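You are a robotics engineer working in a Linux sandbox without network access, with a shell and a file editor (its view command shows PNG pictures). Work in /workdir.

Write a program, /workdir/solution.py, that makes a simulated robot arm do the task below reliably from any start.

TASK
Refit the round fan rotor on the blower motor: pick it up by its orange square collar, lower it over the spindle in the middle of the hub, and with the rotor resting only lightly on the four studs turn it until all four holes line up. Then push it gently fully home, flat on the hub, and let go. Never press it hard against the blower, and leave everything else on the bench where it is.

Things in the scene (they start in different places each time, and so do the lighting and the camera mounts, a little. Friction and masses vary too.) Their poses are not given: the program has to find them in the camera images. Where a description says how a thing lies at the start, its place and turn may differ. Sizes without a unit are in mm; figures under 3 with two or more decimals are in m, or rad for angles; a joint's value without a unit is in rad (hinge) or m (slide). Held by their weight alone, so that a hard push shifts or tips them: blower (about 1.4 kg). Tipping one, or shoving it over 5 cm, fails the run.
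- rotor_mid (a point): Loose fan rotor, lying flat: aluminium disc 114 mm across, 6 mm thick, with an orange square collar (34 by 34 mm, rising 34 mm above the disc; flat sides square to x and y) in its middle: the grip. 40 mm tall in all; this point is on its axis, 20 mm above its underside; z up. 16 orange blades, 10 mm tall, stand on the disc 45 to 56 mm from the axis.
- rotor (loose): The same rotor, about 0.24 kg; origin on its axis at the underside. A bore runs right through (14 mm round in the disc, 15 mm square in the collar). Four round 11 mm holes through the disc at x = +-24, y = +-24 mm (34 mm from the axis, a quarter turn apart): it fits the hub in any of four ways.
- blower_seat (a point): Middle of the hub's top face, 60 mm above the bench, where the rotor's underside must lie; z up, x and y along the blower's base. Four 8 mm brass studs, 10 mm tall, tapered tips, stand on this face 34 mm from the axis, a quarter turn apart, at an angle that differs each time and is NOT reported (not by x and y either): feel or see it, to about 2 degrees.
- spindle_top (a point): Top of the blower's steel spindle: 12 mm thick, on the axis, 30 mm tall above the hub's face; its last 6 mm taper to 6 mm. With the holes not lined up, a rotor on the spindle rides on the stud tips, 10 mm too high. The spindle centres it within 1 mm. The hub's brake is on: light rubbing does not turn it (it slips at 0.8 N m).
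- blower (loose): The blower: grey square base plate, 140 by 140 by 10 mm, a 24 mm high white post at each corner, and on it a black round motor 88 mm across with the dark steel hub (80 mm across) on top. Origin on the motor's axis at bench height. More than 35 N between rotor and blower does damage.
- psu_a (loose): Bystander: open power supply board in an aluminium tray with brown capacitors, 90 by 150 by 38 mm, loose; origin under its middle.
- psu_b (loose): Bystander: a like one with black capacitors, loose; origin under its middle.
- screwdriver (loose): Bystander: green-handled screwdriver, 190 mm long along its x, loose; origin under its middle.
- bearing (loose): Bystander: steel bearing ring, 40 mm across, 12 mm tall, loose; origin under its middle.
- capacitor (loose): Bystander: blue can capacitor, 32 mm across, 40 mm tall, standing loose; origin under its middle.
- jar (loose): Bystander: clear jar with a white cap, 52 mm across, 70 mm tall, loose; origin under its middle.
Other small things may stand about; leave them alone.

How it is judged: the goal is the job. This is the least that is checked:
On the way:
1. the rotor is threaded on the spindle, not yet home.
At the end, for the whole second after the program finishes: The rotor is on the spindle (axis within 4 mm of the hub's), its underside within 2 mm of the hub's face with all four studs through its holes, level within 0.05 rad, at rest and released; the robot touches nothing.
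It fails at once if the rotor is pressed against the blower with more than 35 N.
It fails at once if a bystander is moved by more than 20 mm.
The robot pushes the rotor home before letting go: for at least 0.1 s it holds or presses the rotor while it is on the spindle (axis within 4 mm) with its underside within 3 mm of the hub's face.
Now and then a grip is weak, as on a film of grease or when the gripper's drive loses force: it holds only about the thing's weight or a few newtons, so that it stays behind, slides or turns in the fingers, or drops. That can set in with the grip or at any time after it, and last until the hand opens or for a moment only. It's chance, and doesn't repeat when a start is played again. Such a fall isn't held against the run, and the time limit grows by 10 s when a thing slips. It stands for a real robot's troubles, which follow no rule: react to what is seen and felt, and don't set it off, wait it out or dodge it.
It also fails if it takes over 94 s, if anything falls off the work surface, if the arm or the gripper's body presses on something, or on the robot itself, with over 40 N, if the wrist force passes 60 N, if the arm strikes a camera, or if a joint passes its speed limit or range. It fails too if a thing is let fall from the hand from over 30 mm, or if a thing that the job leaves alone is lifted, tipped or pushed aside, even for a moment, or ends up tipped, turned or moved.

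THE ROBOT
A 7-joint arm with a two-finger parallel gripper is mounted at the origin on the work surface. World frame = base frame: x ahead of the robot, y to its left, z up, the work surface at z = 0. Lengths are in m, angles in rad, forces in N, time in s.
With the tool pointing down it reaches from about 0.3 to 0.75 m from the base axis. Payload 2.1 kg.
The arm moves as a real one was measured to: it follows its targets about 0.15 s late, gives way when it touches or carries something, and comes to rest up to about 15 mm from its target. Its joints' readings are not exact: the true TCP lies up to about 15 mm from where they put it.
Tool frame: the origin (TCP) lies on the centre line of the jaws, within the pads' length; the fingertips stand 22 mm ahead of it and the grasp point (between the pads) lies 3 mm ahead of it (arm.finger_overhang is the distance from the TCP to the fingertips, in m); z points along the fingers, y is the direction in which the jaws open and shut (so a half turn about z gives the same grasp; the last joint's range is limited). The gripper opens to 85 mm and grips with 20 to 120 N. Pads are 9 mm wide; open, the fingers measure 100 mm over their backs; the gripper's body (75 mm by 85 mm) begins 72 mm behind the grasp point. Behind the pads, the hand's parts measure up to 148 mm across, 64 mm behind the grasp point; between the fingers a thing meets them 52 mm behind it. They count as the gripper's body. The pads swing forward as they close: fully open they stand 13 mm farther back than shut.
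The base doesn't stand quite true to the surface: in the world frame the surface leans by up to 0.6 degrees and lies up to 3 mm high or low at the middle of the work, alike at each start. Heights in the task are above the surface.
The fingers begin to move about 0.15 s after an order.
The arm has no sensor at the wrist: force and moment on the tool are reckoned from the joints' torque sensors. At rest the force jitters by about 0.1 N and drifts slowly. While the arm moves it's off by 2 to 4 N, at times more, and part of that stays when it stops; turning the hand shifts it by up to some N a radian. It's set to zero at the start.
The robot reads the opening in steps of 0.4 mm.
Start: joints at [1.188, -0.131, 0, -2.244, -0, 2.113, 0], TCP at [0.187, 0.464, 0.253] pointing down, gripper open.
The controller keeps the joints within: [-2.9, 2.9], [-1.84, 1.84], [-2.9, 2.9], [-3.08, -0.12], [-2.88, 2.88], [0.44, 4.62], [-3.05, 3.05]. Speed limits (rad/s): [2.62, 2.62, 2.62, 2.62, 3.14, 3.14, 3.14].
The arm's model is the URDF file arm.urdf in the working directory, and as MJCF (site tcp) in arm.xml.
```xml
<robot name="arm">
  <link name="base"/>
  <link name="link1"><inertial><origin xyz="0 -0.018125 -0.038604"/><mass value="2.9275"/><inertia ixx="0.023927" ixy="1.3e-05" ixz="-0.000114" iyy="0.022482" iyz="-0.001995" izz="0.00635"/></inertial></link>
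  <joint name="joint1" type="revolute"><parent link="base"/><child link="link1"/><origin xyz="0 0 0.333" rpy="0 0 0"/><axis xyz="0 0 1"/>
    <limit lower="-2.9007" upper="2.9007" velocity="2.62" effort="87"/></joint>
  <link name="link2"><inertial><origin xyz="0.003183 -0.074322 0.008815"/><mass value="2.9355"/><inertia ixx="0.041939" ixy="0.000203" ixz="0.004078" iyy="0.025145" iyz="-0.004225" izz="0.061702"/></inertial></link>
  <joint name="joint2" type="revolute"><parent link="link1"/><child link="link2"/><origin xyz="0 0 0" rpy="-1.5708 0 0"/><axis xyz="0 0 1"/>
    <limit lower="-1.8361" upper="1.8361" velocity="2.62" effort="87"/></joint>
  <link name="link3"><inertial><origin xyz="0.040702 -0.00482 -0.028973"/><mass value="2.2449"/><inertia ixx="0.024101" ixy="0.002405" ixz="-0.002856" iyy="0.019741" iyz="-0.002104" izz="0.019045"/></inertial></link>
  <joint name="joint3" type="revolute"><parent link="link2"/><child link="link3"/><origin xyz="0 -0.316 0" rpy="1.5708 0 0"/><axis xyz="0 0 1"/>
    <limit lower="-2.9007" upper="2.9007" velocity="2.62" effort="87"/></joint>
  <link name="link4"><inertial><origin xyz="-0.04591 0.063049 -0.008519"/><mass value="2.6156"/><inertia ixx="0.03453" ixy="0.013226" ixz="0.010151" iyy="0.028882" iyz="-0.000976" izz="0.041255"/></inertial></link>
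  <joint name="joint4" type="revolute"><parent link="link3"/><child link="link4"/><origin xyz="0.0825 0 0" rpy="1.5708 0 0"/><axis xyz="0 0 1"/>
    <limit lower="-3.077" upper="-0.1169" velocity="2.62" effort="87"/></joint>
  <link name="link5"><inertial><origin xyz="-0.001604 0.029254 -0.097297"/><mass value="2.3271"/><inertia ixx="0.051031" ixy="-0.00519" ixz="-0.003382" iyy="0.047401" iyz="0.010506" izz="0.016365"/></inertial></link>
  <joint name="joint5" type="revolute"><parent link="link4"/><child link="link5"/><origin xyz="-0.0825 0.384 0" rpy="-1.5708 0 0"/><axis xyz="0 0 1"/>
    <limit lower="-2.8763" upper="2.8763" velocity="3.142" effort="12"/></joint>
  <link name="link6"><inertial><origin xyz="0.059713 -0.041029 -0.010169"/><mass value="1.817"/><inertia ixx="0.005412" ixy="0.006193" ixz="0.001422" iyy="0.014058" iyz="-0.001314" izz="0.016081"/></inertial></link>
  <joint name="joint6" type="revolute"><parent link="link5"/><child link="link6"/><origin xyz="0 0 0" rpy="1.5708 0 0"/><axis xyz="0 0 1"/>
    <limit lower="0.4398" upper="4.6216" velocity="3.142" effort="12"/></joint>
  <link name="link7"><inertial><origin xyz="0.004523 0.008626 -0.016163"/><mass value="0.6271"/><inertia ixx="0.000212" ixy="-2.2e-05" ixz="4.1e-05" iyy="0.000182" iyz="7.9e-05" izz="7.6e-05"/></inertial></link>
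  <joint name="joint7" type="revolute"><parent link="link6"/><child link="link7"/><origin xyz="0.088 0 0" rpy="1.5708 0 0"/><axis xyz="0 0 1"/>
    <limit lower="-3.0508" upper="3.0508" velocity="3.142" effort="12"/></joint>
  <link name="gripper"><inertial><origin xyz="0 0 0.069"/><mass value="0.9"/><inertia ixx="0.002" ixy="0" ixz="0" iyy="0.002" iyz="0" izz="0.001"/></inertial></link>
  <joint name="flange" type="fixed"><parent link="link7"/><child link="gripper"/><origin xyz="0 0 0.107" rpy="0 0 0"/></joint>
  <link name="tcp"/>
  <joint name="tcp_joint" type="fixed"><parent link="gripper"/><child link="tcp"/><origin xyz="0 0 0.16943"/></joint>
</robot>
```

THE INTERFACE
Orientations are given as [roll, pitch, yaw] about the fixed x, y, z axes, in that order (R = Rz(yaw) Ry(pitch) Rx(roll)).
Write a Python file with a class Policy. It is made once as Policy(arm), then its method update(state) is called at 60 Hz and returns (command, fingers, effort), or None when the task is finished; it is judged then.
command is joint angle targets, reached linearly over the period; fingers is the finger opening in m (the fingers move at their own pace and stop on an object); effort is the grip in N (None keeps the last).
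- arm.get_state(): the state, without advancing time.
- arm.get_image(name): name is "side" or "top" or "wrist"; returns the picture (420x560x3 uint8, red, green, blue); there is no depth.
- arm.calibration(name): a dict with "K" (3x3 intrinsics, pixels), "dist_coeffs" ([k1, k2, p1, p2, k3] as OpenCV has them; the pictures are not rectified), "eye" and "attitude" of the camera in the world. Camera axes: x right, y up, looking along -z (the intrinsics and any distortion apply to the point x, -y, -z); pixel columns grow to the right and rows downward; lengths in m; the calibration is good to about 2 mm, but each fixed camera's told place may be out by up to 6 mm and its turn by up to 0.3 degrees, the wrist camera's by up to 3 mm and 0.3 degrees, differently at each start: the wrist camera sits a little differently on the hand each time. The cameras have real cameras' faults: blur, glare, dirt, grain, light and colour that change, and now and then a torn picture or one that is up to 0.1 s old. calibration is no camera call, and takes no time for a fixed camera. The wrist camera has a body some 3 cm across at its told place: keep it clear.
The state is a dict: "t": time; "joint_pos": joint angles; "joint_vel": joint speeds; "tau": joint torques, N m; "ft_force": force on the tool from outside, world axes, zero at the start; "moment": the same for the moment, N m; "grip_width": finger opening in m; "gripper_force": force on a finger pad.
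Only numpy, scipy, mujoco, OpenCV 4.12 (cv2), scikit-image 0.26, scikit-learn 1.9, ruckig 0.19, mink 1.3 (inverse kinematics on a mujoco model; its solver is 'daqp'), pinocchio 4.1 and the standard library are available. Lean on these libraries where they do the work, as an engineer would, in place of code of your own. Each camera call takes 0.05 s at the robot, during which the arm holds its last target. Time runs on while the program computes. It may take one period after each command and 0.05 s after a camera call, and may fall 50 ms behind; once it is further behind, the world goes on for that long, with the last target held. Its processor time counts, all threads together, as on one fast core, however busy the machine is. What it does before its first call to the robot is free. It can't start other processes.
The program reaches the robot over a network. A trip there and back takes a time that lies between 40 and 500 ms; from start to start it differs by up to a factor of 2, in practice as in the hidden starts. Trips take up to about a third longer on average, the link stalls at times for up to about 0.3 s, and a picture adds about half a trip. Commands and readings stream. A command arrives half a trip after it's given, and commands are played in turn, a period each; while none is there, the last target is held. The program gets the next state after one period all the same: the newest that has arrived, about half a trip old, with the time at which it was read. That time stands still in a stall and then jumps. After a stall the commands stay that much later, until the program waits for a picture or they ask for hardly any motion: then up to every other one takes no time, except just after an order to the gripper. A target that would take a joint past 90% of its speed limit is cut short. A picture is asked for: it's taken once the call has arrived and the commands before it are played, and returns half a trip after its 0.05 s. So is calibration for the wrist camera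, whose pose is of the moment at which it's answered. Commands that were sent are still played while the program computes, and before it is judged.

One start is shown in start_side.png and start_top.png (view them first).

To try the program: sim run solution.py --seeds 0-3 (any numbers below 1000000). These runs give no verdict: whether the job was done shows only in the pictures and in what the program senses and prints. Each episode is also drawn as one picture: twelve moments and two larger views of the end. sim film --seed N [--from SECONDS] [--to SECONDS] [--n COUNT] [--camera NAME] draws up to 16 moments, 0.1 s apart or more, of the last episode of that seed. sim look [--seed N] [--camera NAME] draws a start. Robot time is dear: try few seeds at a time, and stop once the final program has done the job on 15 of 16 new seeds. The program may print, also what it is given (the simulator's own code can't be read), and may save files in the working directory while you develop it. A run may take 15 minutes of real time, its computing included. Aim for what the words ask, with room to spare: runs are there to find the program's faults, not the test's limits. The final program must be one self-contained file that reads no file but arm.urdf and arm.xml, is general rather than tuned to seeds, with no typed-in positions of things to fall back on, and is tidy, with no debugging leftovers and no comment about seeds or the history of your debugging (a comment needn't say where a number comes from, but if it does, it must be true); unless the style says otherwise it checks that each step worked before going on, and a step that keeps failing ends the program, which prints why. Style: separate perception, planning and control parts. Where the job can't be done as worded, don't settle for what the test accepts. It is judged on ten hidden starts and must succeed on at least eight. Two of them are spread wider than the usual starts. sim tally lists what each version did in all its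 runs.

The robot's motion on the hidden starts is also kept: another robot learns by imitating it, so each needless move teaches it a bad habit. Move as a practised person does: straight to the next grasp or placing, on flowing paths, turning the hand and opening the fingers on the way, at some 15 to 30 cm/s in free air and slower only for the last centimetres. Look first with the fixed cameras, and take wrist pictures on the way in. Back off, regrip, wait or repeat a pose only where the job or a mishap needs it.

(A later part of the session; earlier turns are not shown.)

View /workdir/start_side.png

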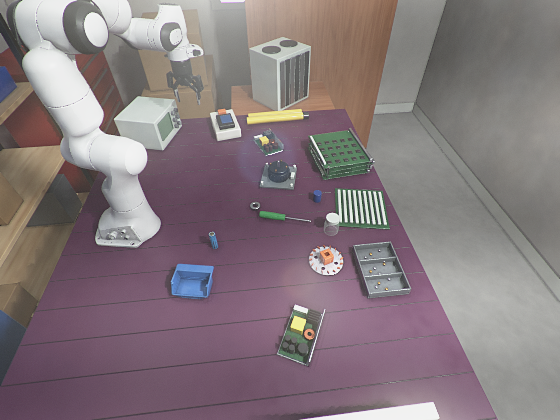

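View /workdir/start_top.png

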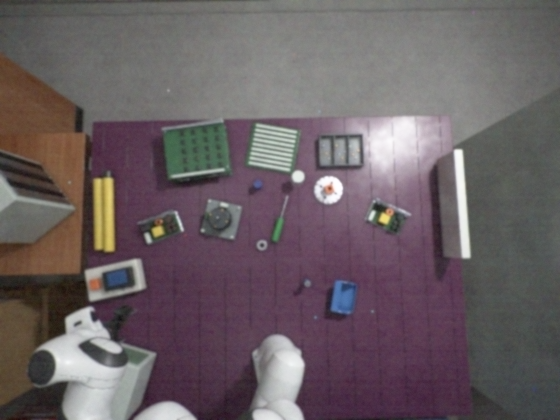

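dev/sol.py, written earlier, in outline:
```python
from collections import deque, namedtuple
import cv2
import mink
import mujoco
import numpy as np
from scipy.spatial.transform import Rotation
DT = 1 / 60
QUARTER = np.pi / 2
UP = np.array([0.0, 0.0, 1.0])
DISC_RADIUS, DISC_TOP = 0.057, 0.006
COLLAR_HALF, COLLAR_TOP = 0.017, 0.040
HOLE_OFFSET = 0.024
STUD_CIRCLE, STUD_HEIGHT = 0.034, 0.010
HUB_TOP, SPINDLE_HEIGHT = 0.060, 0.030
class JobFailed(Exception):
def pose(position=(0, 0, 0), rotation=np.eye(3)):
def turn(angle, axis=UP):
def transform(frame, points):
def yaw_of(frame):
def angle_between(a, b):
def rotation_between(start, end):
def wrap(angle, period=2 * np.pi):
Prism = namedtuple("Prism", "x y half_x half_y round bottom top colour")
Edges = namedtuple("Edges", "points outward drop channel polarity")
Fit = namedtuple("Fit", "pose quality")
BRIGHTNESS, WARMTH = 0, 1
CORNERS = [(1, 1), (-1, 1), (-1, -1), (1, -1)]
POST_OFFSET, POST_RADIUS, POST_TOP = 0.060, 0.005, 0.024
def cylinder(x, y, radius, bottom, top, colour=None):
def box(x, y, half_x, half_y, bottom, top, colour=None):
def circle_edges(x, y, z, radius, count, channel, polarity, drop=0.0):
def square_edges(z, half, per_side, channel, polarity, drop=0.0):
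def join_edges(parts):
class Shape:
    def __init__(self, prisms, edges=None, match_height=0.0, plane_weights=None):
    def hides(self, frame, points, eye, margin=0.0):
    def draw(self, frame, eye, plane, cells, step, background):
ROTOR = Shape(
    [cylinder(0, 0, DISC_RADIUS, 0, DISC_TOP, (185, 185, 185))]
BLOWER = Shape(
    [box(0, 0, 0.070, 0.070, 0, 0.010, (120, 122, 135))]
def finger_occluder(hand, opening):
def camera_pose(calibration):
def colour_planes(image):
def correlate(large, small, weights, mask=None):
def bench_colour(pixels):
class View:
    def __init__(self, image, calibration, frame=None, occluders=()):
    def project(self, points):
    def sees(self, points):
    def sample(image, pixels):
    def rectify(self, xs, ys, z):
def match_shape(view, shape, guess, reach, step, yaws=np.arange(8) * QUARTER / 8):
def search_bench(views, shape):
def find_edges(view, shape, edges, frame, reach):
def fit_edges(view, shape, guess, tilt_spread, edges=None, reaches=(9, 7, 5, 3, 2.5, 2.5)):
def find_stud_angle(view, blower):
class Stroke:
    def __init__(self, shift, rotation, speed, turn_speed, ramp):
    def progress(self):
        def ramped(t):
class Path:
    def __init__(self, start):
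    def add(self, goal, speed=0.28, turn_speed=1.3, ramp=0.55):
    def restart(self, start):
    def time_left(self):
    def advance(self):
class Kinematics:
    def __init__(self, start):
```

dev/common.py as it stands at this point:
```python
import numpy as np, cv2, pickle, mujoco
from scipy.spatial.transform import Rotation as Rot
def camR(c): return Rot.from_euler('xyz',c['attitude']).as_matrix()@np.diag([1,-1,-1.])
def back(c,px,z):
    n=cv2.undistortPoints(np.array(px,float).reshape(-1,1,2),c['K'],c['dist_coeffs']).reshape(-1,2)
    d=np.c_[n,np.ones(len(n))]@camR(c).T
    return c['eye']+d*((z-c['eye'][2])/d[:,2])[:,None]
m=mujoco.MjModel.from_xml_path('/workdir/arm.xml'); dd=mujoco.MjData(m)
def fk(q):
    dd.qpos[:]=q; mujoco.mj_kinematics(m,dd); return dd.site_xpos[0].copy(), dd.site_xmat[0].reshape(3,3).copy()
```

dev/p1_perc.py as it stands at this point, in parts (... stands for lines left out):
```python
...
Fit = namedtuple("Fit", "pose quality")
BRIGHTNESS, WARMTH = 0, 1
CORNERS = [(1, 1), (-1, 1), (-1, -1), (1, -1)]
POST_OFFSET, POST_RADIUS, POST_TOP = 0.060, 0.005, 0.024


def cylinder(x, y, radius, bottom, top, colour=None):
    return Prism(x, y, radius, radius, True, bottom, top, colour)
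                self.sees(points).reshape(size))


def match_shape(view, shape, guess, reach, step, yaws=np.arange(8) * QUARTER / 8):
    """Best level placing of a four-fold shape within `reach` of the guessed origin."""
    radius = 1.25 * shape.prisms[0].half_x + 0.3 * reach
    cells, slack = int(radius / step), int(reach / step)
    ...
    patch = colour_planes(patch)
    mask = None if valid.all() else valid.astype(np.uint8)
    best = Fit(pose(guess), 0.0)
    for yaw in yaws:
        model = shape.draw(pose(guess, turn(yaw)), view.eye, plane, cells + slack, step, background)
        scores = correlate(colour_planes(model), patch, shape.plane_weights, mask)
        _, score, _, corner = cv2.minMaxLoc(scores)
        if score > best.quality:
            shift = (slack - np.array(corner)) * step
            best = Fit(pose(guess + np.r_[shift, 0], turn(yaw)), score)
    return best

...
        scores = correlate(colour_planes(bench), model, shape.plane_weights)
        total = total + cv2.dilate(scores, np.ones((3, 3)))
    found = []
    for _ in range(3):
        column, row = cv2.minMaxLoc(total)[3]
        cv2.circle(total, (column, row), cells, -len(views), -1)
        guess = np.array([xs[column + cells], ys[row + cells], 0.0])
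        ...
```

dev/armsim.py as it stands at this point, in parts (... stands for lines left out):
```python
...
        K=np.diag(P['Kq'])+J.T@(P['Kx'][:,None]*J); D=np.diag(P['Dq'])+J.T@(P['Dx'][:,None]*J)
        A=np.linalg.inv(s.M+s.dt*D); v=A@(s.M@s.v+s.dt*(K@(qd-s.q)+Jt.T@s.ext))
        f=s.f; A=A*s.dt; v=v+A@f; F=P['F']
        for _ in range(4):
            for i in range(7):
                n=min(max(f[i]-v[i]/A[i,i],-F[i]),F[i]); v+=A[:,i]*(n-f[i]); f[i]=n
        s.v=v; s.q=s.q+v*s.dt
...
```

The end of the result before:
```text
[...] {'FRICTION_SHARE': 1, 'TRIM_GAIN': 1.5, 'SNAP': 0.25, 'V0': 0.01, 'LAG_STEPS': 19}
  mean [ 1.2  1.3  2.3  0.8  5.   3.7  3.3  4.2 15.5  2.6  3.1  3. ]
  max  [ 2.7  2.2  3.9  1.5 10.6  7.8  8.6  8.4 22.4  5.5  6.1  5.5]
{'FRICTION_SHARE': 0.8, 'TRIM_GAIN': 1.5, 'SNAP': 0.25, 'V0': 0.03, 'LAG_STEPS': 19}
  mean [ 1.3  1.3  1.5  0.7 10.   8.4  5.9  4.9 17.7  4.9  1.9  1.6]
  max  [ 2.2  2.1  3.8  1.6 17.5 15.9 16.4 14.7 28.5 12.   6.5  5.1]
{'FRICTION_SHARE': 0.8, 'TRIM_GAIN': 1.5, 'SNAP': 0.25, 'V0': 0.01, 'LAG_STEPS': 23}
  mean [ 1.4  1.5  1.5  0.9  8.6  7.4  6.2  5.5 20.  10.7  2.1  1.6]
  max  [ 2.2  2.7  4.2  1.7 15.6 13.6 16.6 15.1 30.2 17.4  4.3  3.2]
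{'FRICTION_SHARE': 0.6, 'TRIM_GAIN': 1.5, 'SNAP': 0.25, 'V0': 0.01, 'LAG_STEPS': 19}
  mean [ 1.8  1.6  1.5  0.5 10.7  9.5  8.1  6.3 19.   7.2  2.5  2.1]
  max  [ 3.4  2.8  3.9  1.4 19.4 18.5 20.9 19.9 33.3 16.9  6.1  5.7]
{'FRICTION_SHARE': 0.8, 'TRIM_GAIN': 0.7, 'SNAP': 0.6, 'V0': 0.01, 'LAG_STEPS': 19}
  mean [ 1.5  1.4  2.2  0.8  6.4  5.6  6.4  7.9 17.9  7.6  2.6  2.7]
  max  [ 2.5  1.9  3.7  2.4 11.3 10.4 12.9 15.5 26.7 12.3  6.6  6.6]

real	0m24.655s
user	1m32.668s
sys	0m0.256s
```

```bash
cd /workdir/dev; cat > t_stud.py <<'E'
from sol import *
import pickle,time
d=pickle.load(open('../data/probe0.pkl','rb'))
tiles=[]
for i in range(33,63):
    im=cv2.imread(f'../pics/look_{i}.png')[...,::-1].copy(); v=View(im,d['side'][1])
    f=search_bench([v],BLOWER); g=fit_edges(v,BLOWER,f.pose,.01,reaches=(2.5,2,2))
    a,s=find_stud_angle(v,f.pose); a2,s2=find_stud_angle(v,g.pose)
    print(i,'%.0f %.1f | %.0f %.1f q %.2f'%(np.degrees(a+yaw_of(f.pose))%90,s,np.degrees(a2+yaw_of(g.pose))%90,s2,g.quality),np.round((g.pose-f.pose)[:3,3]*1e3))
    gr=np.arange(-60,60)*.001/2*1.0*2/2*2; gr=np.linspace(-.06,.06,200)
    o,_=v.rectify(f.pose[0,3]+gr,f.pose[1,3]+gr,.067)
    for k in range(4):
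        t=a+yaw_of(f.pose)+k*QUARTER; cv2.circle(o,(int(100+np.cos(t)*34/60*100),int(100+np.sin(t)*34/60*100)),12,(0,255,0),1)
    tiles.append(o)
cv2.imwrite('../m.png',np.vstack([np.hstack(tiles[i:i+6]) for i in range(0,30,6)])[...,::-1])
E
python3 t_stud.py
```

View /workdir/m.png

```text
33 0 18.4 | 0 23.8 q 0.91 [-2.  7. -9.]
34 61 27.4 | 62 33.1 q 0.85 [ 1. -7.  1.]
35 83 22.8 | 85 19.5 q 0.80 [ -4. -16.   8.]
36 25 18.5 | 26 21.1 q 0.85 [  1.   8. -13.]
37 70 22.0 | 70 24.8 q 0.84 [  0.   5. -10.]
38 89 23.6 | 0 23.4 q 0.90 [-1.  1. -4.]
39 8 20.2 | 8 40.1 q 0.86 [  1.   4. -13.]
40 35 47.2 | 35 48.7 q 0.83 [ -3.   6. -16.]
41 6 39.7 | 6 49.2 q 0.93 [  2.   6. -16.]
42 64 18.7 | 65 24.0 q 0.89 [  1.  17. -21.]
43 75 26.4 | 74 39.7 q 0.96 [  1.   3. -12.]
44 36 12.8 | 37 13.8 q 0.85 [ -2.  11. -15.]
45 86 24.6 | 86 26.3 q 0.89 [ -1. -13.   8.]
46 26 37.4 | 26 34.1 q 0.92 [-1. -4.  2.]
47 44 31.6 | 44 40.0 q 0.88 [ 1. -1. -3.]
48 82 16.4 | 81 23.1 q 0.88 [  3.  26. -29.]
49 61 25.6 | 62 28.0 q 0.87 [ -1.  13. -16.]
50 42 36.4 | 42 39.4 q 0.86 [  1.   6. -14.]
51 19 48.2 | 19 54.1 q 0.92 [  1.  17. -26.]
52 70 23.8 | 71 28.4 q 0.91 [ -2.   8. -12.]
53 87 33.0 | 87 41.5 q 0.83 [ 1. -6.  6.]
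54 38 37.8 | 38 50.3 q 0.91 [  1.   8. -18.]
55 2 40.5 | 2 47.2 q 0.87 [-0.  4. -9.]
56 69 19.8 | 69 21.9 q 0.83 [  0.   7. -12.]
57 19 26.8 | 19 31.6 q 0.81 [-0. -0. -6.]
58 68 18.2 | 68 20.0 q 0.84 [  2.  17. -18.]
59 34 33.3 | 34 30.9 q 0.87 [ -0.   3. -10.]
60 33 37.9 | 33 43.7 q 0.85 [  2.   7. -17.]
61 63 34.7 | 63 35.3 q 0.90 [  0.   6. -11.]
62 67 35.0 | 68 34.8 q 0.93 [ -1.   5. -10.]
```

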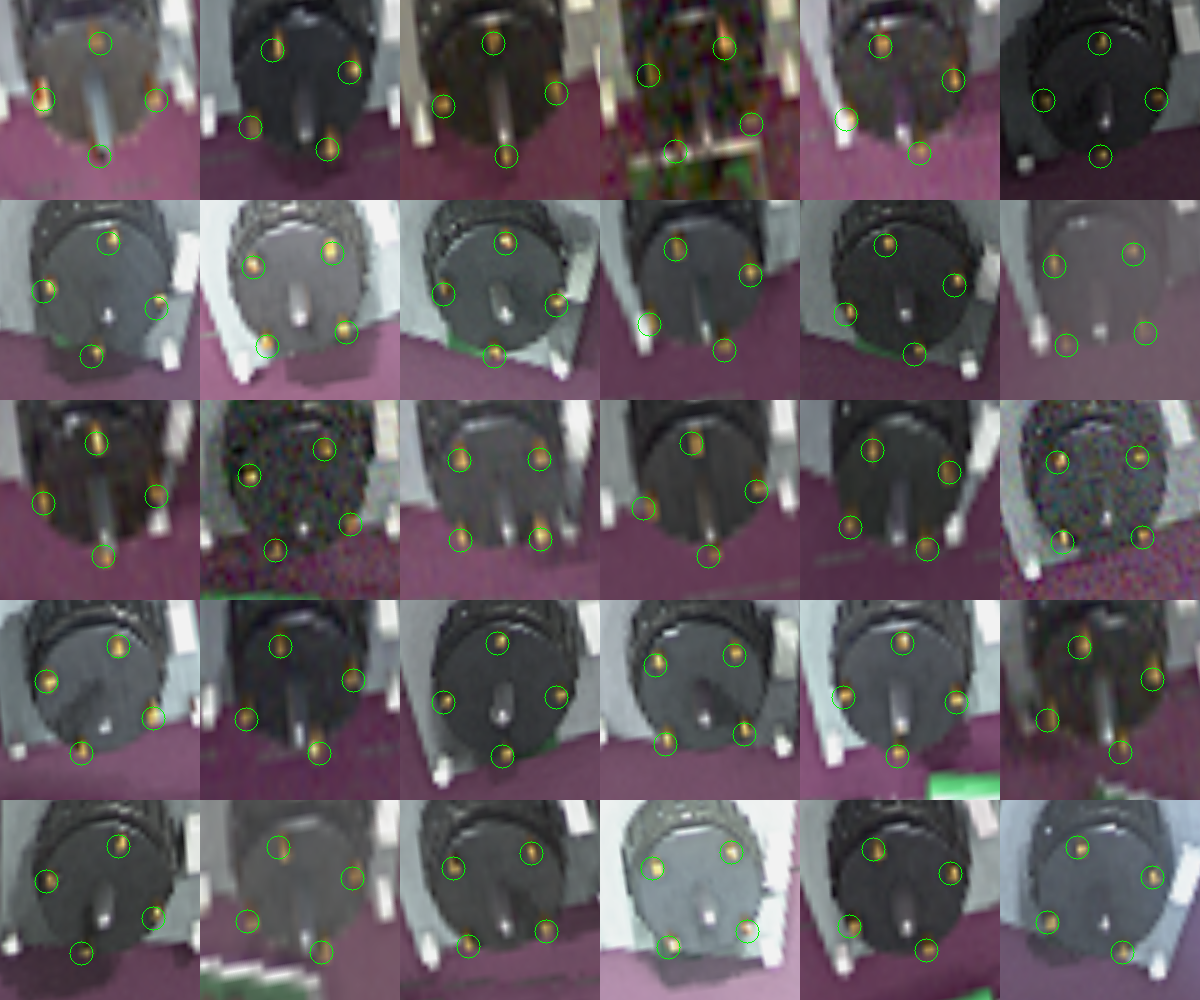

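```bash
cd /workdir/dev; cat > p1b_perc.py <<'E'
def survey(top, side):
    """Rough poses of rotor and blower, and the studs' angle, from the fixed cameras."""
    rotor, blower = (search_bench([top, side], shape) for shape in (ROTOR, BLOWER))
    if min(rotor.quality, blower.quality) < 0.55:
        return None
    in_side = match_shape(side, BLOWER, blower.pose[:3, 3], 0.025, 0.003, [blower.pose[:3, :3]])
    return rotor.pose, blower.pose, find_stud_angle(side, in_side.pose)[0]


def locate_rotor(view, guess):
    """Precise pose of a rotor lying near a guessed pose, or None."""
    attitudes = [turn(yaw) @ guess[:3, :3] for yaw in (-0.2, 0, 0.2)]
    rough = match_shape(view, ROTOR, guess[:3, 3], 0.04, 0.0025, attitudes)
    fit = fit_edges(view, ROTOR, rough.pose, 0.05)
    return fit.pose if fit.quality > 0.7 else None


def locate_held_rotor(view, expected):
    """Pose of the rotor in the fingers, allowing for a slide down the pads, or None."""
    best = fit_edges(view, ROTOR, expected, 0.1)
    if best.quality < 0.75:
        for slide in (0.007, 0.014, 0.021):
            fit = fit_edges(view, ROTOR, expected @ pose(-slide * UP), 0.2)
            best = max(best, fit, key=lambda f: f.quality)
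    return best.pose if best.quality > 0.6 else None


def locate_blower(view, guess, stud_angle):
    """Precise pose of the blower and the studs' angle on it, or None."""
    attitudes = [turn(yaw) @ guess[:3, :3] for yaw in (-0.1, 0, 0.1)]
    rough = match_shape(view, BLOWER, guess[:3, 3], 0.04, 0.0025, attitudes)
    fit = fit_edges(view, BLOWER, rough.pose, 0.02)
    stud_angle, clarity = find_stud_angle(view, fit.pose)
    return (fit.pose, stud_angle) if fit.quality > 0.5 and clarity > 5 else None


E
python3 - <<'E'
s=open('p1_perc.py').read()
s=s.replace('''step, yaws=np.arange(8) * QUARTER / 8):
    """Best level placing of a four-fold shape within `reach` of the guessed origin."""''','''step, attitudes=LEVEL_ATTITUDES):
    """Best of the attitudes, and best place within `reach` of the guessed origin."""''')
s=s.replace("    for yaw in yaws:\n        model = shape.draw(pose(guess, turn(yaw)),","    for attitude in attitudes:\n        model = shape.draw(pose(guess, attitude),").replace("np.r_[shift, 0], turn(yaw))","np.r_[shift, 0], attitude)")
s=s.replace("POST_OFFSET, POST_RADIUS, POST_TOP = 0.060, 0.005, 0.024\n","POST_OFFSET, POST_RADIUS, POST_TOP = 0.060, 0.005, 0.024\nLEVEL_ATTITUDES = [turn(k * QUARTER / 8) for k in range(8)]\n").replace("for _ in range(3):\n        column","for _ in range(4):\n        column")
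open('p1_perc.py','w').write(s)
E
cat > p2b_plan.py <<'E'
GRASP_HEIGHT = 0.035        # TCP above the rotor's underside
HOVER_HEIGHT = 0.100        # TCP above the grasp, where the rotor is looked at
CARRY_HEIGHT = 0.060        # rotor above the hub while it travels
LOOK_BACK = 0.090           # rotor short of the spindle, where the hub is still in view
ENTRY_HEIGHT = SPINDLE_HEIGHT + 0.012
NOMINAL_GRIP = pose(GRASP_HEIGHT * UP, turn(np.pi, (1, 0, 0)))   # hand in the rotor's frame


def raised(frame, height):
    """The pose moved straight up in the world."""
    return pose(height * UP) @ frame


def nearest_quarter(frame, yaw):
    """Of a four-fold part's equivalent poses, the one nearest to a heading."""
    return frame @ pose(rotation=turn(QUARTER * np.round(wrap(yaw - yaw_of(frame)) / QUARTER)))


def seat_pose(blower, stud_angle, yaw):
    """The rotor's pose when home with its holes on the studs, nearest to a heading."""
    return nearest_quarter(blower @ pose(HUB_TOP * UP, turn(stud_angle - QUARTER / 2)), yaw)


def carry_heading(rotor, blower):
    """A hand heading that lets the wrist camera lead, with the last joint off its limits."""
    back = rotor[:2, 3] - blower[:2, 3]
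    radial = np.arctan2(blower[1, 3], blower[0, 3])
    return radial + np.clip(wrap(np.arctan2(back[1], back[0]) - radial), -1.5, 1.5)


def look_pose(seat, start):
    """Rotor pose on the way from `start` to the seat from which the camera sees the hub."""
    back = start[:2, 3] - seat[:2, 3]
    bearing = np.clip(wrap(np.arctan2(back[1], back[0]) - yaw_of(seat)), -0.6, 0.6)
    return seat @ pose(turn(bearing) @ (LOOK_BACK, 0, CARRY_HEIGHT))


E
cat > p4_pol.py <<'E'
# ---------------------------------------------------------------- the job

class GripLost(Exception):
    """The rotor is no longer properly in the fingers."""


class Policy:
    OPEN, GRIP_FORCE, ROTOR_WEIGHT = 0.066, 70.0, 2.4

    def __init__(self, arm):
        self.arm = arm
        self.state = arm.get_state()
        self.servo = Servo(self.state["joint_pos"])
        self.servo.observe(self.state["joint_pos"])
        self.path = self.servo.path
        self.calibration = {name: arm.calibration(name) for name in ("top", "side", "wrist")}
        self.mount = np.linalg.inv(self.servo.hand) @ camera_pose(self.calibration["wrist"])
        self.fingers = self.state["grip_width"]
        self.force = np.zeros(3)
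        self.grip = None
        self.steps = self.job()

    def update(self, state):
        self.observe(state)
        try:
            next(self.steps)
        except StopIteration:
            return None
        except JobFailed as reason:
            print(f"Giving up: {reason}")
            return None
        return self.servo.command(), self.fingers, self.GRIP_FORCE

    def observe(self, state):
        self.state = state
        self.servo.observe(state["joint_pos"])
        self.force += 0.3 * (state["ft_force"] - self.force)

    def fixed_views(self):
        return [View(self.arm.get_image(name), self.calibration[name]) for name in ("top", "side")]

    def wrist_view(self):
        image = self.arm.get_image("wrist")
        self.observe(self.arm.get_state())
        hand = self.servo.hand
        return View(image, self.calibration["wrist"], hand @ self.mount,
                    [finger_occluder(hand, self.state["grip_width"])])

    def wait(self, seconds):
        for _ in range(round(seconds / DT)):
            if self.grip is not None and self.state["grip_width"] < 0.028:
                raise GripLost
            yield

    def follow(self, early=0.0):
        yield from self.wait(self.path.time_left() - early)

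    def job(self):
        rotor, self.blower, self.stud_angle = survey(*self.fixed_views())
        seat = seat_pose(self.blower, self.stud_angle, carry_heading(rotor, self.blower))
        rotor = nearest_quarter(rotor, yaw_of(seat))
        self.note("survey", rotor, self.blower, self.stud_angle)
        self.fingers = self.OPEN
        self.path.add(raised(rotor @ NOMINAL_GRIP, HOVER_HEIGHT))
        yield from self.follow(-0.1)
        rotor = locate_rotor(self.wrist_view(), rotor)
        self.note("rotor", rotor)
        grasp = rotor @ NOMINAL_GRIP
        self.path.add(pose(np.r_[grasp[:2, 3], self.path.goal[2, 3]], grasp[:3, :3]), ramp=0.3)
        self.path.add(grasp, 0.17, ramp=0.45)
        yield from self.follow(0.0)
        self.fingers = 0.0
        yield from self.wait(0.8)
        self.grip = np.linalg.inv(rotor) @ self.servo.hand
        self.note("grip", self.grip)
        self.servo.payload = self.ROTOR_WEIGHT
        self.blower = raised(self.blower, rotor[2, 3])
        seat = seat_pose(self.blower, self.stud_angle, yaw_of(seat))
        look = look_pose(seat, rotor) @ self.grip
        self.path.add(raised(self.path.goal, look[2, 3] - self.path.goal[2, 3]), 0.25, ramp=0.4)
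        yield from self.wait(0.3)
        self.path.add(look)
        yield from self.follow(-0.1)
        view = self.wrist_view()
        held = locate_held_rotor(view, self.servo.hand @ np.linalg.inv(self.grip))
        self.grip = np.linalg.inv(held) @ self.servo.hand
        self.note("grip", self.grip)
        view.occluders.append((ROTOR, held))
        self.blower, self.stud_angle = locate_blower(view, self.blower, self.stud_angle)
        self.note("blower", self.blower, self.stud_angle)
        seat = seat_pose(self.blower, self.stud_angle, yaw_of(seat))
        self.path.add(seat @ pose(ENTRY_HEIGHT * UP) @ self.grip, 0.17)
        yield from self.follow(-0.2)
        view = self.wrist_view()
        view.occluders.append((ROTOR, self.servo.hand @ np.linalg.inv(self.grip)))
        self.note("again", *fit_edges(view, BLOWER, self.blower, 0.01), np.linalg.inv(seat) @ self.servo.hand @ np.linalg.inv(self.grip))
        base = self.force.copy()
        self.servo.trimmed_axes[2] = 0
        self.path.add(seat @ pose(-0.008 * UP) @ self.grip, 0.035, ramp=0.3)
        while self.path.time_left() > 0 and self.force[2] - base[2] < 7:
            yield
        self.path.restart(self.path.pose)
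        self.servo.trimmed_axes[:] = 0
        yield from self.wait(0.5)
        view = self.wrist_view()
        self.note("down", self.force - base, np.linalg.inv(seat) @ self.servo.hand @ np.linalg.inv(self.grip))
        self.grip = None
        self.servo.payload = 0
        self.path.add(raised(self.path.goal, 0.008))
        self.fingers = self.OPEN
        yield from self.wait(0.6)
        self.path.add(raised(self.path.goal, 0.07), 0.2)
        yield from self.follow(-0.1)
        self.wrist_view()
E
cat > hook.py <<'E'


import pickle as _pk, glob as _gl, traceback as _tb, time as _tm
np.set_printoptions(precision=1, suppress=True, linewidth=200)
def _fmt(a):
    if isinstance(a, np.ndarray) and a.shape == (4, 4):
        return f"{a[:3,3]*1e3}{Rotation.from_matrix(a[:3,:3]).as_euler('xyz',degrees=True)}"
    return '%.2f' % a if isinstance(a, (float, np.floating)) else str(a)
_LOG = dict(log=[], views=[], fits=[])
_fe = fit_edges
def fit_edges(view, shape, guess, *a, **k):
    f = _fe(view, shape, guess, *a, **k)
    _LOG['fits'].append((len(_LOG['views']) - 1, shape is ROTOR, guess, f.pose, f.quality))
    print('     fit', 'rotor' if shape is ROTOR else 'blower', _fmt(f.pose), '%.2f' % f.quality)
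    return f
_P = Policy
class Policy(_P):
    def note(self, *a): print('%.2f' % self.state['t'], *map(_fmt, a))
    def wrist_view(self):
        v = super().wrist_view()
        _LOG['views'].append((v.image, self.calibration['wrist'], v.frame, self.servo.hand, self.state['grip_width'], self.state['t']))
        self.note('pic err', self.servo.error() * 1e3)
        return v
    def fixed_views(self):
        v = super().fixed_views()
        _LOG.setdefault('fixed', []).append([(x.image, self.calibration[n]) for x, n in zip(v, ('top', 'side'))])
        self.note('mount', self.mount)
        return v
    def update(self, st):
        try: r = super().update(st)
        except Exception: print(_tb.format_exc()); r = None
        if r is None:
            n = len(_gl.glob('/workdir/data/run*')); print('saved', n)
            _pk.dump(_LOG, open('/workdir/data/run%d.pkl' % n, 'wb'))
        else: _LOG['log'].append((st, r[0].copy(), self.path.pose.copy(), r[1], self.servo.trim.copy()))
        return r
E
cat > build.sh <<'E'
cd /workdir/dev; cat p0_head.py p1_perc.py p1b_perc.py p2_path.py p2b_plan.py p3_ctrl.py p4_pol.py > sol.py; cat sol.py hook.py > ../trial.py
E
cat > view.py <<'E'
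from sol import *
import pickle,sys
tiles=[]
for n in sys.argv[1:]:
    L=pickle.load(open(f'../data/run{n}.pkl','rb'))
    for i,(im,cal,fr,hand,w,t) in enumerate(L['views']):
        v=View(im,cal,fr,[finger_occluder(hand,w)]); o=im.copy()
        last={}
        for k,isr,g,p,q in L['fits']:
            if k==i and (isr not in last or q>=last[isr][1]): last[isr]=(p,q)
        for isr in sorted(last,reverse=True):
            p,q=last[isr]; sh=ROTOR if isr else BLOWER
            r=find_edges(v,sh,sh.edges,p,2.5)
            if isr: v.occluders.append((ROTOR,p))
            if r is None: continue
            for pp,oo in zip(v.project(r[0]),r[2]): cv2.circle(o,tuple(int(x) for x in np.rint(pp)),0,(0,255,0) if abs(oo)<1 else (255,0,0),-1)
        cv2.putText(o,f'{n} t={t:.1f}',(5,410),0,.6,(255,255,0),1); tiles.append(o)
C=3 if len(tiles)<=9 else 4
while len(tiles)%C: tiles.append(tiles[0]*0)
cv2.imwrite('../m.png',np.vstack([np.hstack(tiles[i:i+C]) for i in range(0,len(tiles),C)])[...,::-1])
E
cat > trace.py <<'E'
from sol import *
import pickle,sys
from common import fk
np.set_printoptions(precision=1,suppress=True,linewidth=220,floatmode='fixed')
L=pickle.load(open(f'../data/run{sys.argv[1]}.pkl','rb')); a,b,n=map(float,sys.argv[2:5])
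for st,q,ref,w,trim in L['log'][::int(n)]:
    if a<=st['t']<=b:
        h=pose(*fk(st['joint_pos'])); print('%.2f'%st['t'],h[:3,3]*1e3,'e',(h-ref)[:3,3]*1e3,rotation_between(ref,h)*1e3,'F',st['ft_force'],'Mz %.2f'%st['moment'][2],'w %.1f %.0f'%(st['grip_width']*1e3,st['gripper_force']),trim[:3]*1e3)
E
sh build.sh; cd ..; sim run trial.py --seeds 1; cd dev; python3 view.py 0; python3 trace.py 0 3 20 6
```

View /workdir/m.png

```text
seed 1: ran (14.85 s, 0.2 s of it while the program computed)
  peaks (forces smoothed over 0.04 s; joint_speed as a share of its limit): {'wrist_N': 8.29, 'joint_speed': 0.29}
  printed:
    0.07 mount [ -72.3    3.6 -149.6][-15.  -0. -90.]
    0.07 survey [ 566.4 -182.9    0. ][  0.    0.  -11.3] [587.  257.3   0. ][0. 0. 0.] 0.01
    4.28 pic err [ -4.5   2.6   3.8   6.3   9.7 -13.6]
         fit rotor [ 575.9 -197.4    7.4][ -1.   -0.6 -11.9] 0.98
    4.28 rotor [ 575.9 -197.4    7.4][ -1.   -0.6 -11.9]
    6.08 grip [-1.  -0.4 34.7][-180.     0.3   -0.3]
    8.60 pic err [ -3.9   0.7  -0.7   9.5  17.3 -14.1]
         fit rotor [607.2 165.5 128.9][  1.   -1.3 -43.9] 0.96
    8.60 grip [-1.4  3.  33.9][179.3   0.5  -0.1]
         fit blower [598.8 245.    6.2][-0.8 -0.9 -4.8] 0.97
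    8.60 blower [598.8 245.    6.2][-0.8 -0.9 -4.8] 0.03
    10.13 pic err [ 0.3 -2.5  1.3 -7.9  1.4  3.6]
         fit blower [597.5 248.7   8.2][-0.7 -1.  -4.5] 0.99
    10.13 again [597.5 248.7   8.2][-0.7 -1.  -4.5] 0.99 [-2.2  1.7 40.7][ 0.4  0.3 -0.2]
    11.67 pic err [  3.8   1.7 -12.5   0.1 -12.6   7.7]
    11.67 down [ 2.  -0.2  9.9] [-1.3 -4.3 31.2][-0.6  0.5 -0.4]
    13.49 pic err [-3.4 -0.7 -2.7 -5.   2.3  9.2]
    saved 0
seed 1 drawn, picture: /workdir/pics/film_3_1.png
1 run
3.03 [434.4  29.0 175.4] e [-52.3  76.1  15.8] [  3.1  -5.1 187.2] F [-2.4  1.8 -1.0] Mz 0.14 w 65.9 0 [0.2 0.2 0.7]
3.16 [451.3  -0.6 170.3] e [-49.4  70.3  15.0] [  1.9  -6.2 174.2] F [-3.0 -1.0 -0.3] Mz -0.06 w 65.9 0 [0.2 0.2 0.6]
3.26 [464.9 -22.9 166.1] e [-49.8  71.9  15.1] [  0.8  -6.6 177.6] F [-4.1  1.0  0.0] Mz 0.04 w 65.9 0 [0.2 0.2 0.6]
3.35 [477.5 -42.8 162.2] e [-51.2  75.8  15.6] [ -0.2  -6.8 185.5] F [-4.6  1.3 -0.4] Mz 0.07 w 65.9 0 [0.2 0.2 0.6]
3.45 [491.8 -65.7 158.6] e [-50.4  76.0  16.1] [ -1.3  -6.8 184.7] F [-4.3  2.3  0.3] Mz 0.08 w 65.9 0 [0.2 0.2 0.6]
3.55 [507.9 -90.1 155.6] e [-45.7  71.0  16.6] [ -3.4 -10.7 175.1] F [-3.4  2.9  0.3] Mz 0.14 w 65.9 0 [0.3 0.2 0.6]
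3.65 [ 523.3 -114.8  151.5] e [-38.0  59.5  14.9] [ -5.8 -14.7 152.4] F [-6.3  2.0  0.6] Mz 0.00 w 65.9 0 [0.3 0.2 0.6]
3.76 [ 539.1 -140.7  145.9] e [-26.2  40.3  10.6] [ -8.3 -18.9 113.0] F [-5.7  3.4 -2.1] Mz 0.12 w 65.9 0 [0.3 0.2 0.6]
3.86 [ 551.6 -161.6  140.6] e [-14.8  21.2   5.6] [ -9.4 -19.1  73.3] F [-5.5  0.5  0.8] Mz -0.10 w 65.9 0 [0.3 0.2 0.5]
3.95 [ 560.5 -175.7  136.3] e [-5.9  7.2  1.3] [ -9.1 -16.4  42.6] F [-5.9  0.9 -0.6] Mz -0.05 w 65.9 0 [0.3 0.2 0.5]
4.31 [ 570.9 -185.5  131.2] e [ 4.2 -2.2 -3.7] [-5.7 -9.5 14.0] F [-5.6  1.2 -0.3] Mz -0.10 w 65.9 0 [0.2 0.2 0.7]
4.41 [ 570.9 -185.5  131.2] e [-0.2  4.3 -1.6] [ 3.0 -5.8 19.5] F [-6.4  1.5 -0.5] Mz -0.12 w 65.9 0 [-0.4  0.5  1.2]
4.51 [ 570.9 -185.5  131.2] e [-4.5 10.9  5.4] [11.7 -2.1 24.9] F [-6.4  0.6 -1.3] Mz -0.17 w 65.9 0 [-1.0  0.9  1.8]
4.61 [ 571.4 -185.0  131.4] e [-4.3 11.8 18.4] [12.4 -2.6 19.8] F [-6.8  1.2  0.3] Mz -0.19 w 65.9 0 [-1.7  1.2  2.4]
4.72 [ 571.9 -187.3  131.5] e [-3.7  9.4 34.8] [ 6.5 -2.0 11.0] F [-5.7  3.2  0.3] Mz -0.02 w 65.9 0 [-1.8  1.2  2.5]
4.81 [ 570.6 -190.9  127.3] e [-5.0  5.9 47.6] [5.0 3.3 3.0] F [-4.1  2.5  2.4] Mz 0.02 w 65.9 0 [-1.7  1.2  2.5]
4.91 [ 569.3 -193.7  116.2] e [-6.4  3.0 52.6] [ 6.8  8.5 -2.0] F [-5.9  0.0  1.1] Mz -0.19 w 65.9 0 [-1.6  1.1  2.5]
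5.02 [ 568.9 -193.8   97.1] e [-6.7  3.0 46.0] [ 7.3 11.6 -3.6] F [-3.5  1.8  3.5] Mz 0.03 w 65.9 0 [-1.4  1.0  2.5]
5.12 [ 569.0 -193.0   77.4] e [-6.7  3.7 33.0] [ 5.9 15.6 -3.8] F [-4.3  2.2  1.9] Mz -0.02 w 65.9 0 [-1.3  1.0  2.5]
5.21 [ 569.0 -192.6   60.8] e [-6.6  4.2 18.3] [ 5.1 17.7 -3.2] F [-3.7  2.1  0.6] Mz -0.01 w 65.9 0 [-1.2  0.9  2.5]
5.32 [ 569.3 -192.5   46.0] e [-6.3  4.2  3.6] [ 5.3 17.5 -2.6] F [-4.8  2.5  1.3] Mz -0.00 w 65.9 0 [-1.0  0.8  2.5]
5.39 [ 570.0 -192.8   40.4] e [-5.6  3.9 -2.0] [ 5.1 16.5 -2.6] F [-4.9  1.1  0.5] Mz -0.12 w 65.9 0 [-0.6  0.5  2.6]
5.51 [ 571.3 -194.3   38.8] e [-4.3  2.5 -3.6] [ 4.2 13.4 -4.1] F [-6.0  1.4  0.9] Mz -0.14 w 65.9 0 [0.0 0.1 2.9]
5.62 [ 572.8 -195.8   40.2] e [-2.8  0.9 -2.2] [ 3.1 10.0 -5.8] F [-7.2  1.7 -0.0] Mz -0.16 w 58.9 0 [ 0.5 -0.2  3.4]
5.72 [ 573.4 -196.3   40.7] e [-2.2  0.4 -1.7] [ 2.6  8.6 -6.3] F [-6.9  1.7 -0.2] Mz -0.16 w 43.8 0 [ 0.9 -0.3  3.6]
5.81 [ 574.3 -196.6   41.8] e [-1.3  0.2 -0.6] [ 1.9  6.2 -6.2] F [-5.3  0.1 -3.4] Mz -0.22 w 31.3 74 [ 1.2 -0.3  3.9]
5.91 [ 574.6 -196.9   42.1] e [-1.0 -0.1 -0.3] [ 1.6  5.2 -6.6] F [-6.1  2.4 -3.4] Mz -0.09 w 31.3 72 [ 1.3 -0.3  3.9]
6.00 [ 574.6 -196.9   42.1] e [-1.0 -0.1 -0.3] [ 1.6  5.2 -6.5] F [-7.4  2.0 -3.0] Mz -0.13 w 31.3 72 [ 1.5 -0.3  3.9]
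6.10 [ 574.6 -196.9   42.1] e [-1.0 -0.1 -0.5] [ 1.6  5.2 -6.0] F [-6.6  2.4 -3.0] Mz -0.10 w 31.3 72 [ 1.6 -0.2  4.0]
6.20 [ 574.6 -196.9   42.1] e [-1.0 -0.1 -4.3] [ 1.6  5.2 -5.3] F [-7.2  2.5 -3.1] Mz -0.12 w 31.3 72 [ 1.8 -0.2  4.0]
6.32 [ 574.6 -196.9   42.1] e [ -1.0  -0.2 -16.8] [ 1.5  5.1 -4.3] F [-7.7  2.5 -3.2] Mz -0.11 w 31.3 72 [ 1.9 -0.2  4.1]
6.42 [ 575.1 -197.1   42.5] e [ -0.5  -0.4 -37.6] [ 1.2  4.0 -3.1] F [-7.9  2.6 -3.5] Mz -0.12 w 31.3 72 [ 2.1 -0.2  4.1]
6.51 [ 578.0 -198.0   45.1] e [  2.1  -3.7 -59.8] [-1.0 -1.8  2.4] F [-4.8  1.0 -4.1] Mz -0.12 w 31.3 72 [ 2.0 -0.1  4.1]
6.61 [ 583.1 -199.8   54.1] e [  6.6 -13.7 -75.4] [ -5.6 -13.3  18.0] F [-5.5  1.3 -6.0] Mz -0.13 w 31.3 72 [ 1.9 -0.1  4.1]
6.71 [ 586.7 -201.2   72.7] e [  9.1 -31.0 -76.4] [ -9.0 -18.6  43.5] F [-6.4  1.6 -5.2] Mz -0.08 w 31.3 72 [ 1.8 -0.0  4.1]
6.80 [ 588.7 -200.4   97.5] e [  9.3 -53.3 -62.0] [-11.5 -21.0  80.6] F [-3.4  0.6 -4.7] Mz -0.04 w 31.3 72 [1.7 0.0 4.1]
6.92 [ 589.1 -191.9  131.9] e [  7.6 -71.9 -30.2] [-13.7 -22.7 114.8] F [-4.9 -0.4 -2.7] Mz -0.09 w 31.3 72 [1.6 0.0 4.1]
6.99 [ 589.4 -179.6  150.9] e [  5.9 -87.6 -11.2] [-15.2 -23.4 145.1] F [-4.1 -1.5 -1.3] Mz -0.14 w 31.3 72 [1.5 0.0 4.1]
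7.12 [ 589.9 -147.6  168.7] e [  4.2 -83.5   6.6] [-14.5 -22.9 154.4] F [-5.9 -0.1  0.1] Mz -0.21 w 31.3 72 [1.4 0.0 4.0]
7.20 [ 589.9 -121.7  170.0] e [  2.1 -85.4   7.9] [-13.9 -20.5 168.7] F [-6.0 -0.5 -1.1] Mz -0.29 w 31.3 72 [1.3 0.0 4.0]
7.30 [589.2 -90.5 165.7] e [ -0.7 -82.2   3.6] [-11.7 -11.8 172.9] F [-5.8  1.0 -4.4] Mz -0.21 w 31.3 72 [1.3 0.0 4.0]
7.41 [590.0 -59.8 162.7] e [ -2.1 -79.4   0.6] [-11.5  -7.1 170.8] F [-7.1  1.0 -1.9] Mz -0.27 w 31.3 72 [1.3 0.0 4.0]
7.50 [592.0 -35.1 162.8] e [ -2.1 -82.7   0.7] [-12.9  -8.8 174.8] F [-5.5  0.9 -2.7] Mz -0.23 w 31.3 72 [ 1.3 -0.0  4.0]
7.61 [593.7  -5.6 163.4] e [ -2.5 -81.1   1.3] [-13.9 -12.0 171.2] F [-6.3  1.7 -4.0] Mz -0.24 w 31.3 72 [ 1.3 -0.0  3.9]
7.71 [595.3  22.4 164.6] e [ -3.1 -80.9   2.5] [-14.3 -16.0 171.3] F [-5.4  1.5 -1.8] Mz -0.24 w 31.3 72 [ 1.2 -0.0  3.9]
7.82 [596.7  53.0 165.5] e [ -3.6 -76.4   3.3] [-13.9 -18.5 164.7] F [-7.0  1.0 -1.9] Mz -0.37 w 31.3 72 [ 1.2 -0.0  3.9]
7.90 [597.9  76.2 165.6] e [ -4.0 -73.6   3.5] [-13.5 -19.7 160.2] F [-6.7  1.9 -2.6] Mz -0.32 w 31.3 72 [ 1.2 -0.0  3.9]
8.02 [599.8 108.4 165.5] e [ -3.1 -54.4   3.4] [-11.5 -20.8 129.5] F [-5.7  1.9 -2.6] Mz -0.29 w 31.3 72 [ 1.2 -0.0  3.9]
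8.12 [601.4 134.4 165.3] e [ -2.0 -34.0   3.2] [ -9.8 -21.2  97.6] F [-7.2  2.9 -2.0] Mz -0.39 w 31.3 72 [ 1.2 -0.0  3.9]
8.22 [602.9 155.5 164.9] e [ -0.5 -14.0   2.8] [ -8.6 -20.8  65.2] F [-6.4  4.4 -5.2] Mz -0.33 w 31.3 72 [ 1.2 -0.0  3.8]
8.31 [604.3 167.5 164.3] e [ 0.9 -2.0  2.1] [ -8.3 -19.7  42.3] F [-6.1  3.1 -3.1] Mz -0.36 w 31.3 72 [ 1.2 -0.1  3.8]
8.71 [607.5 167.9 162.9] e [ 4.1 -1.8  0.8] [ -9.1 -17.1  12.0] F [-7.1  3.7 -2.3] Mz -0.35 w 31.3 72 [ 0.9 -0.1  3.7]
8.82 [607.5 168.0 162.9] e [ 4.3 -4.2  1.4] [ -8.0 -16.9  13.3] F [-7.3  4.1 -2.0] Mz -0.33 w 31.3 72 [0.3 0.1 3.6]
8.92 [607.5 168.1 162.9] e [  4.7 -10.7   3.0] [ -6.1 -16.4  17.5] F [-7.7  4.3 -1.9] Mz -0.38 w 31.3 72 [-0.3  0.3  3.5]
9.01 [607.4 168.3 162.9] e [  5.3 -21.6   5.8] [ -3.3 -15.8  24.4] F [-6.8  3.5 -2.4] Mz -0.33 w 31.3 72 [-1.0  0.5  3.4]
9.11 [606.7 170.3 162.8] e [  5.6 -34.0   9.3] [  0.9 -14.3  31.2] F [-7.0  0.6 -1.9] Mz -0.47 w 31.3 72 [-1.4  0.5  3.3]
9.19 [605.1 175.3 162.1] e [  4.9 -44.4  12.5] [  5.3 -12.3  37.5] F [-5.5  1.9 -0.5] Mz -0.30 w 31.3 72 [-1.6  0.5  3.2]
9.30 [600.9 187.4 159.5] e [  1.7 -45.9  13.2] [ 8.8 -7.5 39.1] F [-5.8  2.3 -2.5] Mz -0.27 w 31.3 72 [-1.6  0.5  3.2]
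9.42 [597.5 208.0 155.6] e [ -1.1 -35.1  11.8] [12.6 -4.2 33.6] F [-6.0  1.6 -2.6] Mz -0.35 w 31.3 72 [-1.5  0.5  3.2]
9.51 [595.9 225.8 152.0] e [ -2.3 -22.5   9.5] [14.5 -2.5 27.0] F [-6.6  4.1 -1.0] Mz -0.33 w 31.3 72 [-1.5  0.5  3.1]
9.62 [594.8 243.0 147.2] e [-3.4 -7.0  5.1] [14.0 -0.8 17.7] F [-6.3  4.4 -1.5] Mz -0.33 w 31.3 72 [-1.4  0.5  3.1]
9.72 [594.8 252.8 143.6] e [-3.3  2.8  1.5] [12.2 -0.3 10.0] F [-7.3  4.7 -1.7] Mz -0.42 w 31.3 72 [-1.2  0.4  3.1]
9.81 [595.5 256.5 141.5] e [-2.6  6.4 -0.6] [10.8 -0.4  4.8] F [-8.3  3.0 -1.9] Mz -0.55 w 31.3 72 [-1.0  0.2  3.2]
10.16 [597.9 252.5 140.8] e [-0.3  2.5 -1.2] [ 7.9 -1.5 -3.6] F [-5.9  3.4 -1.9] Mz -0.32 w 31.3 72 [-0.8 -0.2  3.3]
10.26 [597.9 252.6 140.9] e [-0.2  2.6 -0.2] [ 7.9 -1.7 -3.6] F [-5.7  3.8 -2.5] Mz -0.30 w 31.3 72 [-0.8 -0.6  3.3]
10.36 [597.9 252.6 140.9] e [-0.2  2.6  2.4] [ 8.0 -1.7 -3.6] F [-5.8  3.6 -2.4] Mz -0.30 w 31.3 72 [-0.7 -0.9  3.3]
10.46 [598.2 252.1 140.9] e [-0.1  2.1  5.8] [ 7.6 -1.8 -4.4] F [-5.3  4.4 -1.8] Mz -0.23 w 31.3 72 [-0.7 -1.3  3.3]
10.56 [598.6 250.9 140.8] e [0.3 1.1 9.3] [ 6.9 -2.0 -6.0] F [-5.9  5.1 -2.3] Mz -0.28 w 31.3 72 [-0.8 -1.5  3.3]
10.67 [597.8 249.7 139.3] e [-0.6 -0.1 11.2] [ 5.2  0.7 -7.1] F [-5.8  4.5 -1.9] Mz -0.27 w 31.3 72 [-0.8 -1.5  3.3]
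10.77 [596.1 248.7 135.9] e [-2.3 -1.1 11.4] [ 2.7  6.3 -7.5] F [-6.1  3.5 -1.7] Mz -0.33 w 31.3 72 [-0.6 -1.4  3.3]
10.86 [594.8 248.0 132.3] e [-3.7 -1.7 11.2] [ 0.2 11.8 -7.7] F [-4.4  5.3 -0.9] Mz -0.14 w 31.3 72 [-0.3 -1.2  3.3]
10.94 [594.7 248.0 131.5] e [-3.7 -1.7 12.7] [-0.0 12.3 -7.7] F [-5.6  3.3  5.5] Mz -0.19 w 31.3 73 [-0.0 -1.1  3.3]
11.06 [594.7 248.0 131.4] e [-3.8 -1.7 12.7] [-0.0 12.4 -7.7] F [-5.4  3.6  5.6] Mz -0.17 w 31.3 73 [-0.0 -1.1  3.3]
11.16 [594.7 248.0 131.2] e [-3.8 -1.7 12.5] [-0.1 12.6 -7.7] F [-5.4  3.4  7.5] Mz -0.19 w 31.3 73 [-0.0 -1.1  3.3]
11.26 [594.7 248.0 131.2] e [-3.8 -1.7 12.5] [-0.1 12.6 -7.7] F [-5.4  3.3  7.6] Mz -0.20 w 31.3 73 [-0.0 -1.1  3.3]
11.34 [594.7 248.0 131.2] e [-3.8 -1.7 12.5] [-0.1 12.6 -7.7] F [-5.6  3.1  7.3] Mz -0.20 w 31.3 73 [-0.0 -1.1  3.3]
11.68 [594.7 248.0 131.2] e [-3.8 -1.7 12.4] [-0.1 12.6 -7.7] F [-5.3  2.9  7.4] Mz -0.20 w 31.3 73 [-0.0 -1.1  3.3]
11.78 [594.7 248.0 131.2] e [-3.8 -1.7  9.4] [-0.1 12.6 -7.7] F [-5.4  2.9  7.3] Mz -0.20 w 31.3 73 [-0.0 -1.1  3.3]
11.89 [594.6 248.0 131.2] e [-3.8 -1.7  4.9] [-0.2 12.7 -7.7] F [-5.0  3.1  9.0] Mz -0.18 w 31.3 73 [-0.0 -1.1  3.3]
11.99 [594.3 247.8 130.1] e [-4.1 -1.8  3.4] [-0.8 14.2 -7.7] F [-5.2  3.5  0.7] Mz -0.27 w 38.6 0 [-0.0 -1.1  3.3]
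12.09 [593.7 247.5 126.9] e [-4.8 -2.2  0.2] [-2.7 18.5 -7.8] F [-6.5  2.5  1.4] Mz -0.34 w 53.7 0 [-0.0 -1.1  3.3]
12.19 [595.0 248.0 127.7] e [-3.5 -1.7  1.0] [-1.7 16.3 -7.8] F [-6.2  4.0  0.5] Mz -0.33 w 65.9 0 [-0.0 -1.1  3.3]
12.28 [595.7 248.3 128.4] e [-2.8 -1.4  1.7] [-1.1 14.8 -7.8] F [-7.1  3.8  1.1] Mz -0.40 w 65.9 0 [-0.0 -1.1  3.3]
12.38 [595.7 248.3 128.4] e [-2.8 -1.4  0.2] [-1.1 14.8 -7.8] F [-6.9  3.3  0.7] Mz -0.40 w 65.9 0 [-0.0 -1.1  3.3]
12.48 [595.7 248.3 128.4] e [-2.8 -1.4 -5.8] [-1.1 14.8 -7.8] F [-7.3  3.5  1.6] Mz -0.41 w 65.9 0 [-0.0 -1.1  3.3]
12.58 [595.7 248.3 128.4] e [ -2.8  -1.4 -17.2] [-1.1 14.7 -7.8] F [-7.2  4.0  1.7] Mz -0.41 w 65.9 0 [-0.0 -1.1  3.3]
12.68 [596.7 248.8 129.5] e [ -1.8  -0.9 -31.4] [-0.1 12.5 -7.8] F [-7.7  3.7  1.2] Mz -0.43 w 65.9 0 [-0.0 -1.1  3.3]
12.78 [600.3 250.3 133.5] e [  1.8   0.6 -42.8] [ 3.3  4.4 -7.7] F [-8.4  3.6 -2.3] Mz -0.49 w 65.9 0 [-0.0 -1.1  3.3]
12.89 [604.0 251.8 143.0] e [  5.6   2.1 -45.2] [ 6.1 -2.4 -7.9] F [-4.8  3.4 -2.8] Mz -0.26 w 65.9 0 [-0.0 -1.1  3.3]
12.98 [605.6 252.3 156.8] e [  7.1   2.6 -38.0] [ 6.7 -4.4 -8.3] F [-4.6  1.1 -2.0] Mz -0.33 w 65.9 0 [-0.0 -1.1  3.3]
13.08 [605.8 252.2 175.0] e [  7.3   2.5 -21.7] [ 6.9 -5.8 -8.6] F [-5.6  4.6 -0.8] Mz -0.26 w 65.9 0 [-0.0 -1.1  3.3]
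13.18 [604.6 251.6 190.8] e [ 6.2  2.0 -6.0] [ 6.8 -6.2 -9.0] F [-6.8  4.0 -0.6] Mz -0.38 w 65.9 0 [-0.0 -1.1  3.3]
```

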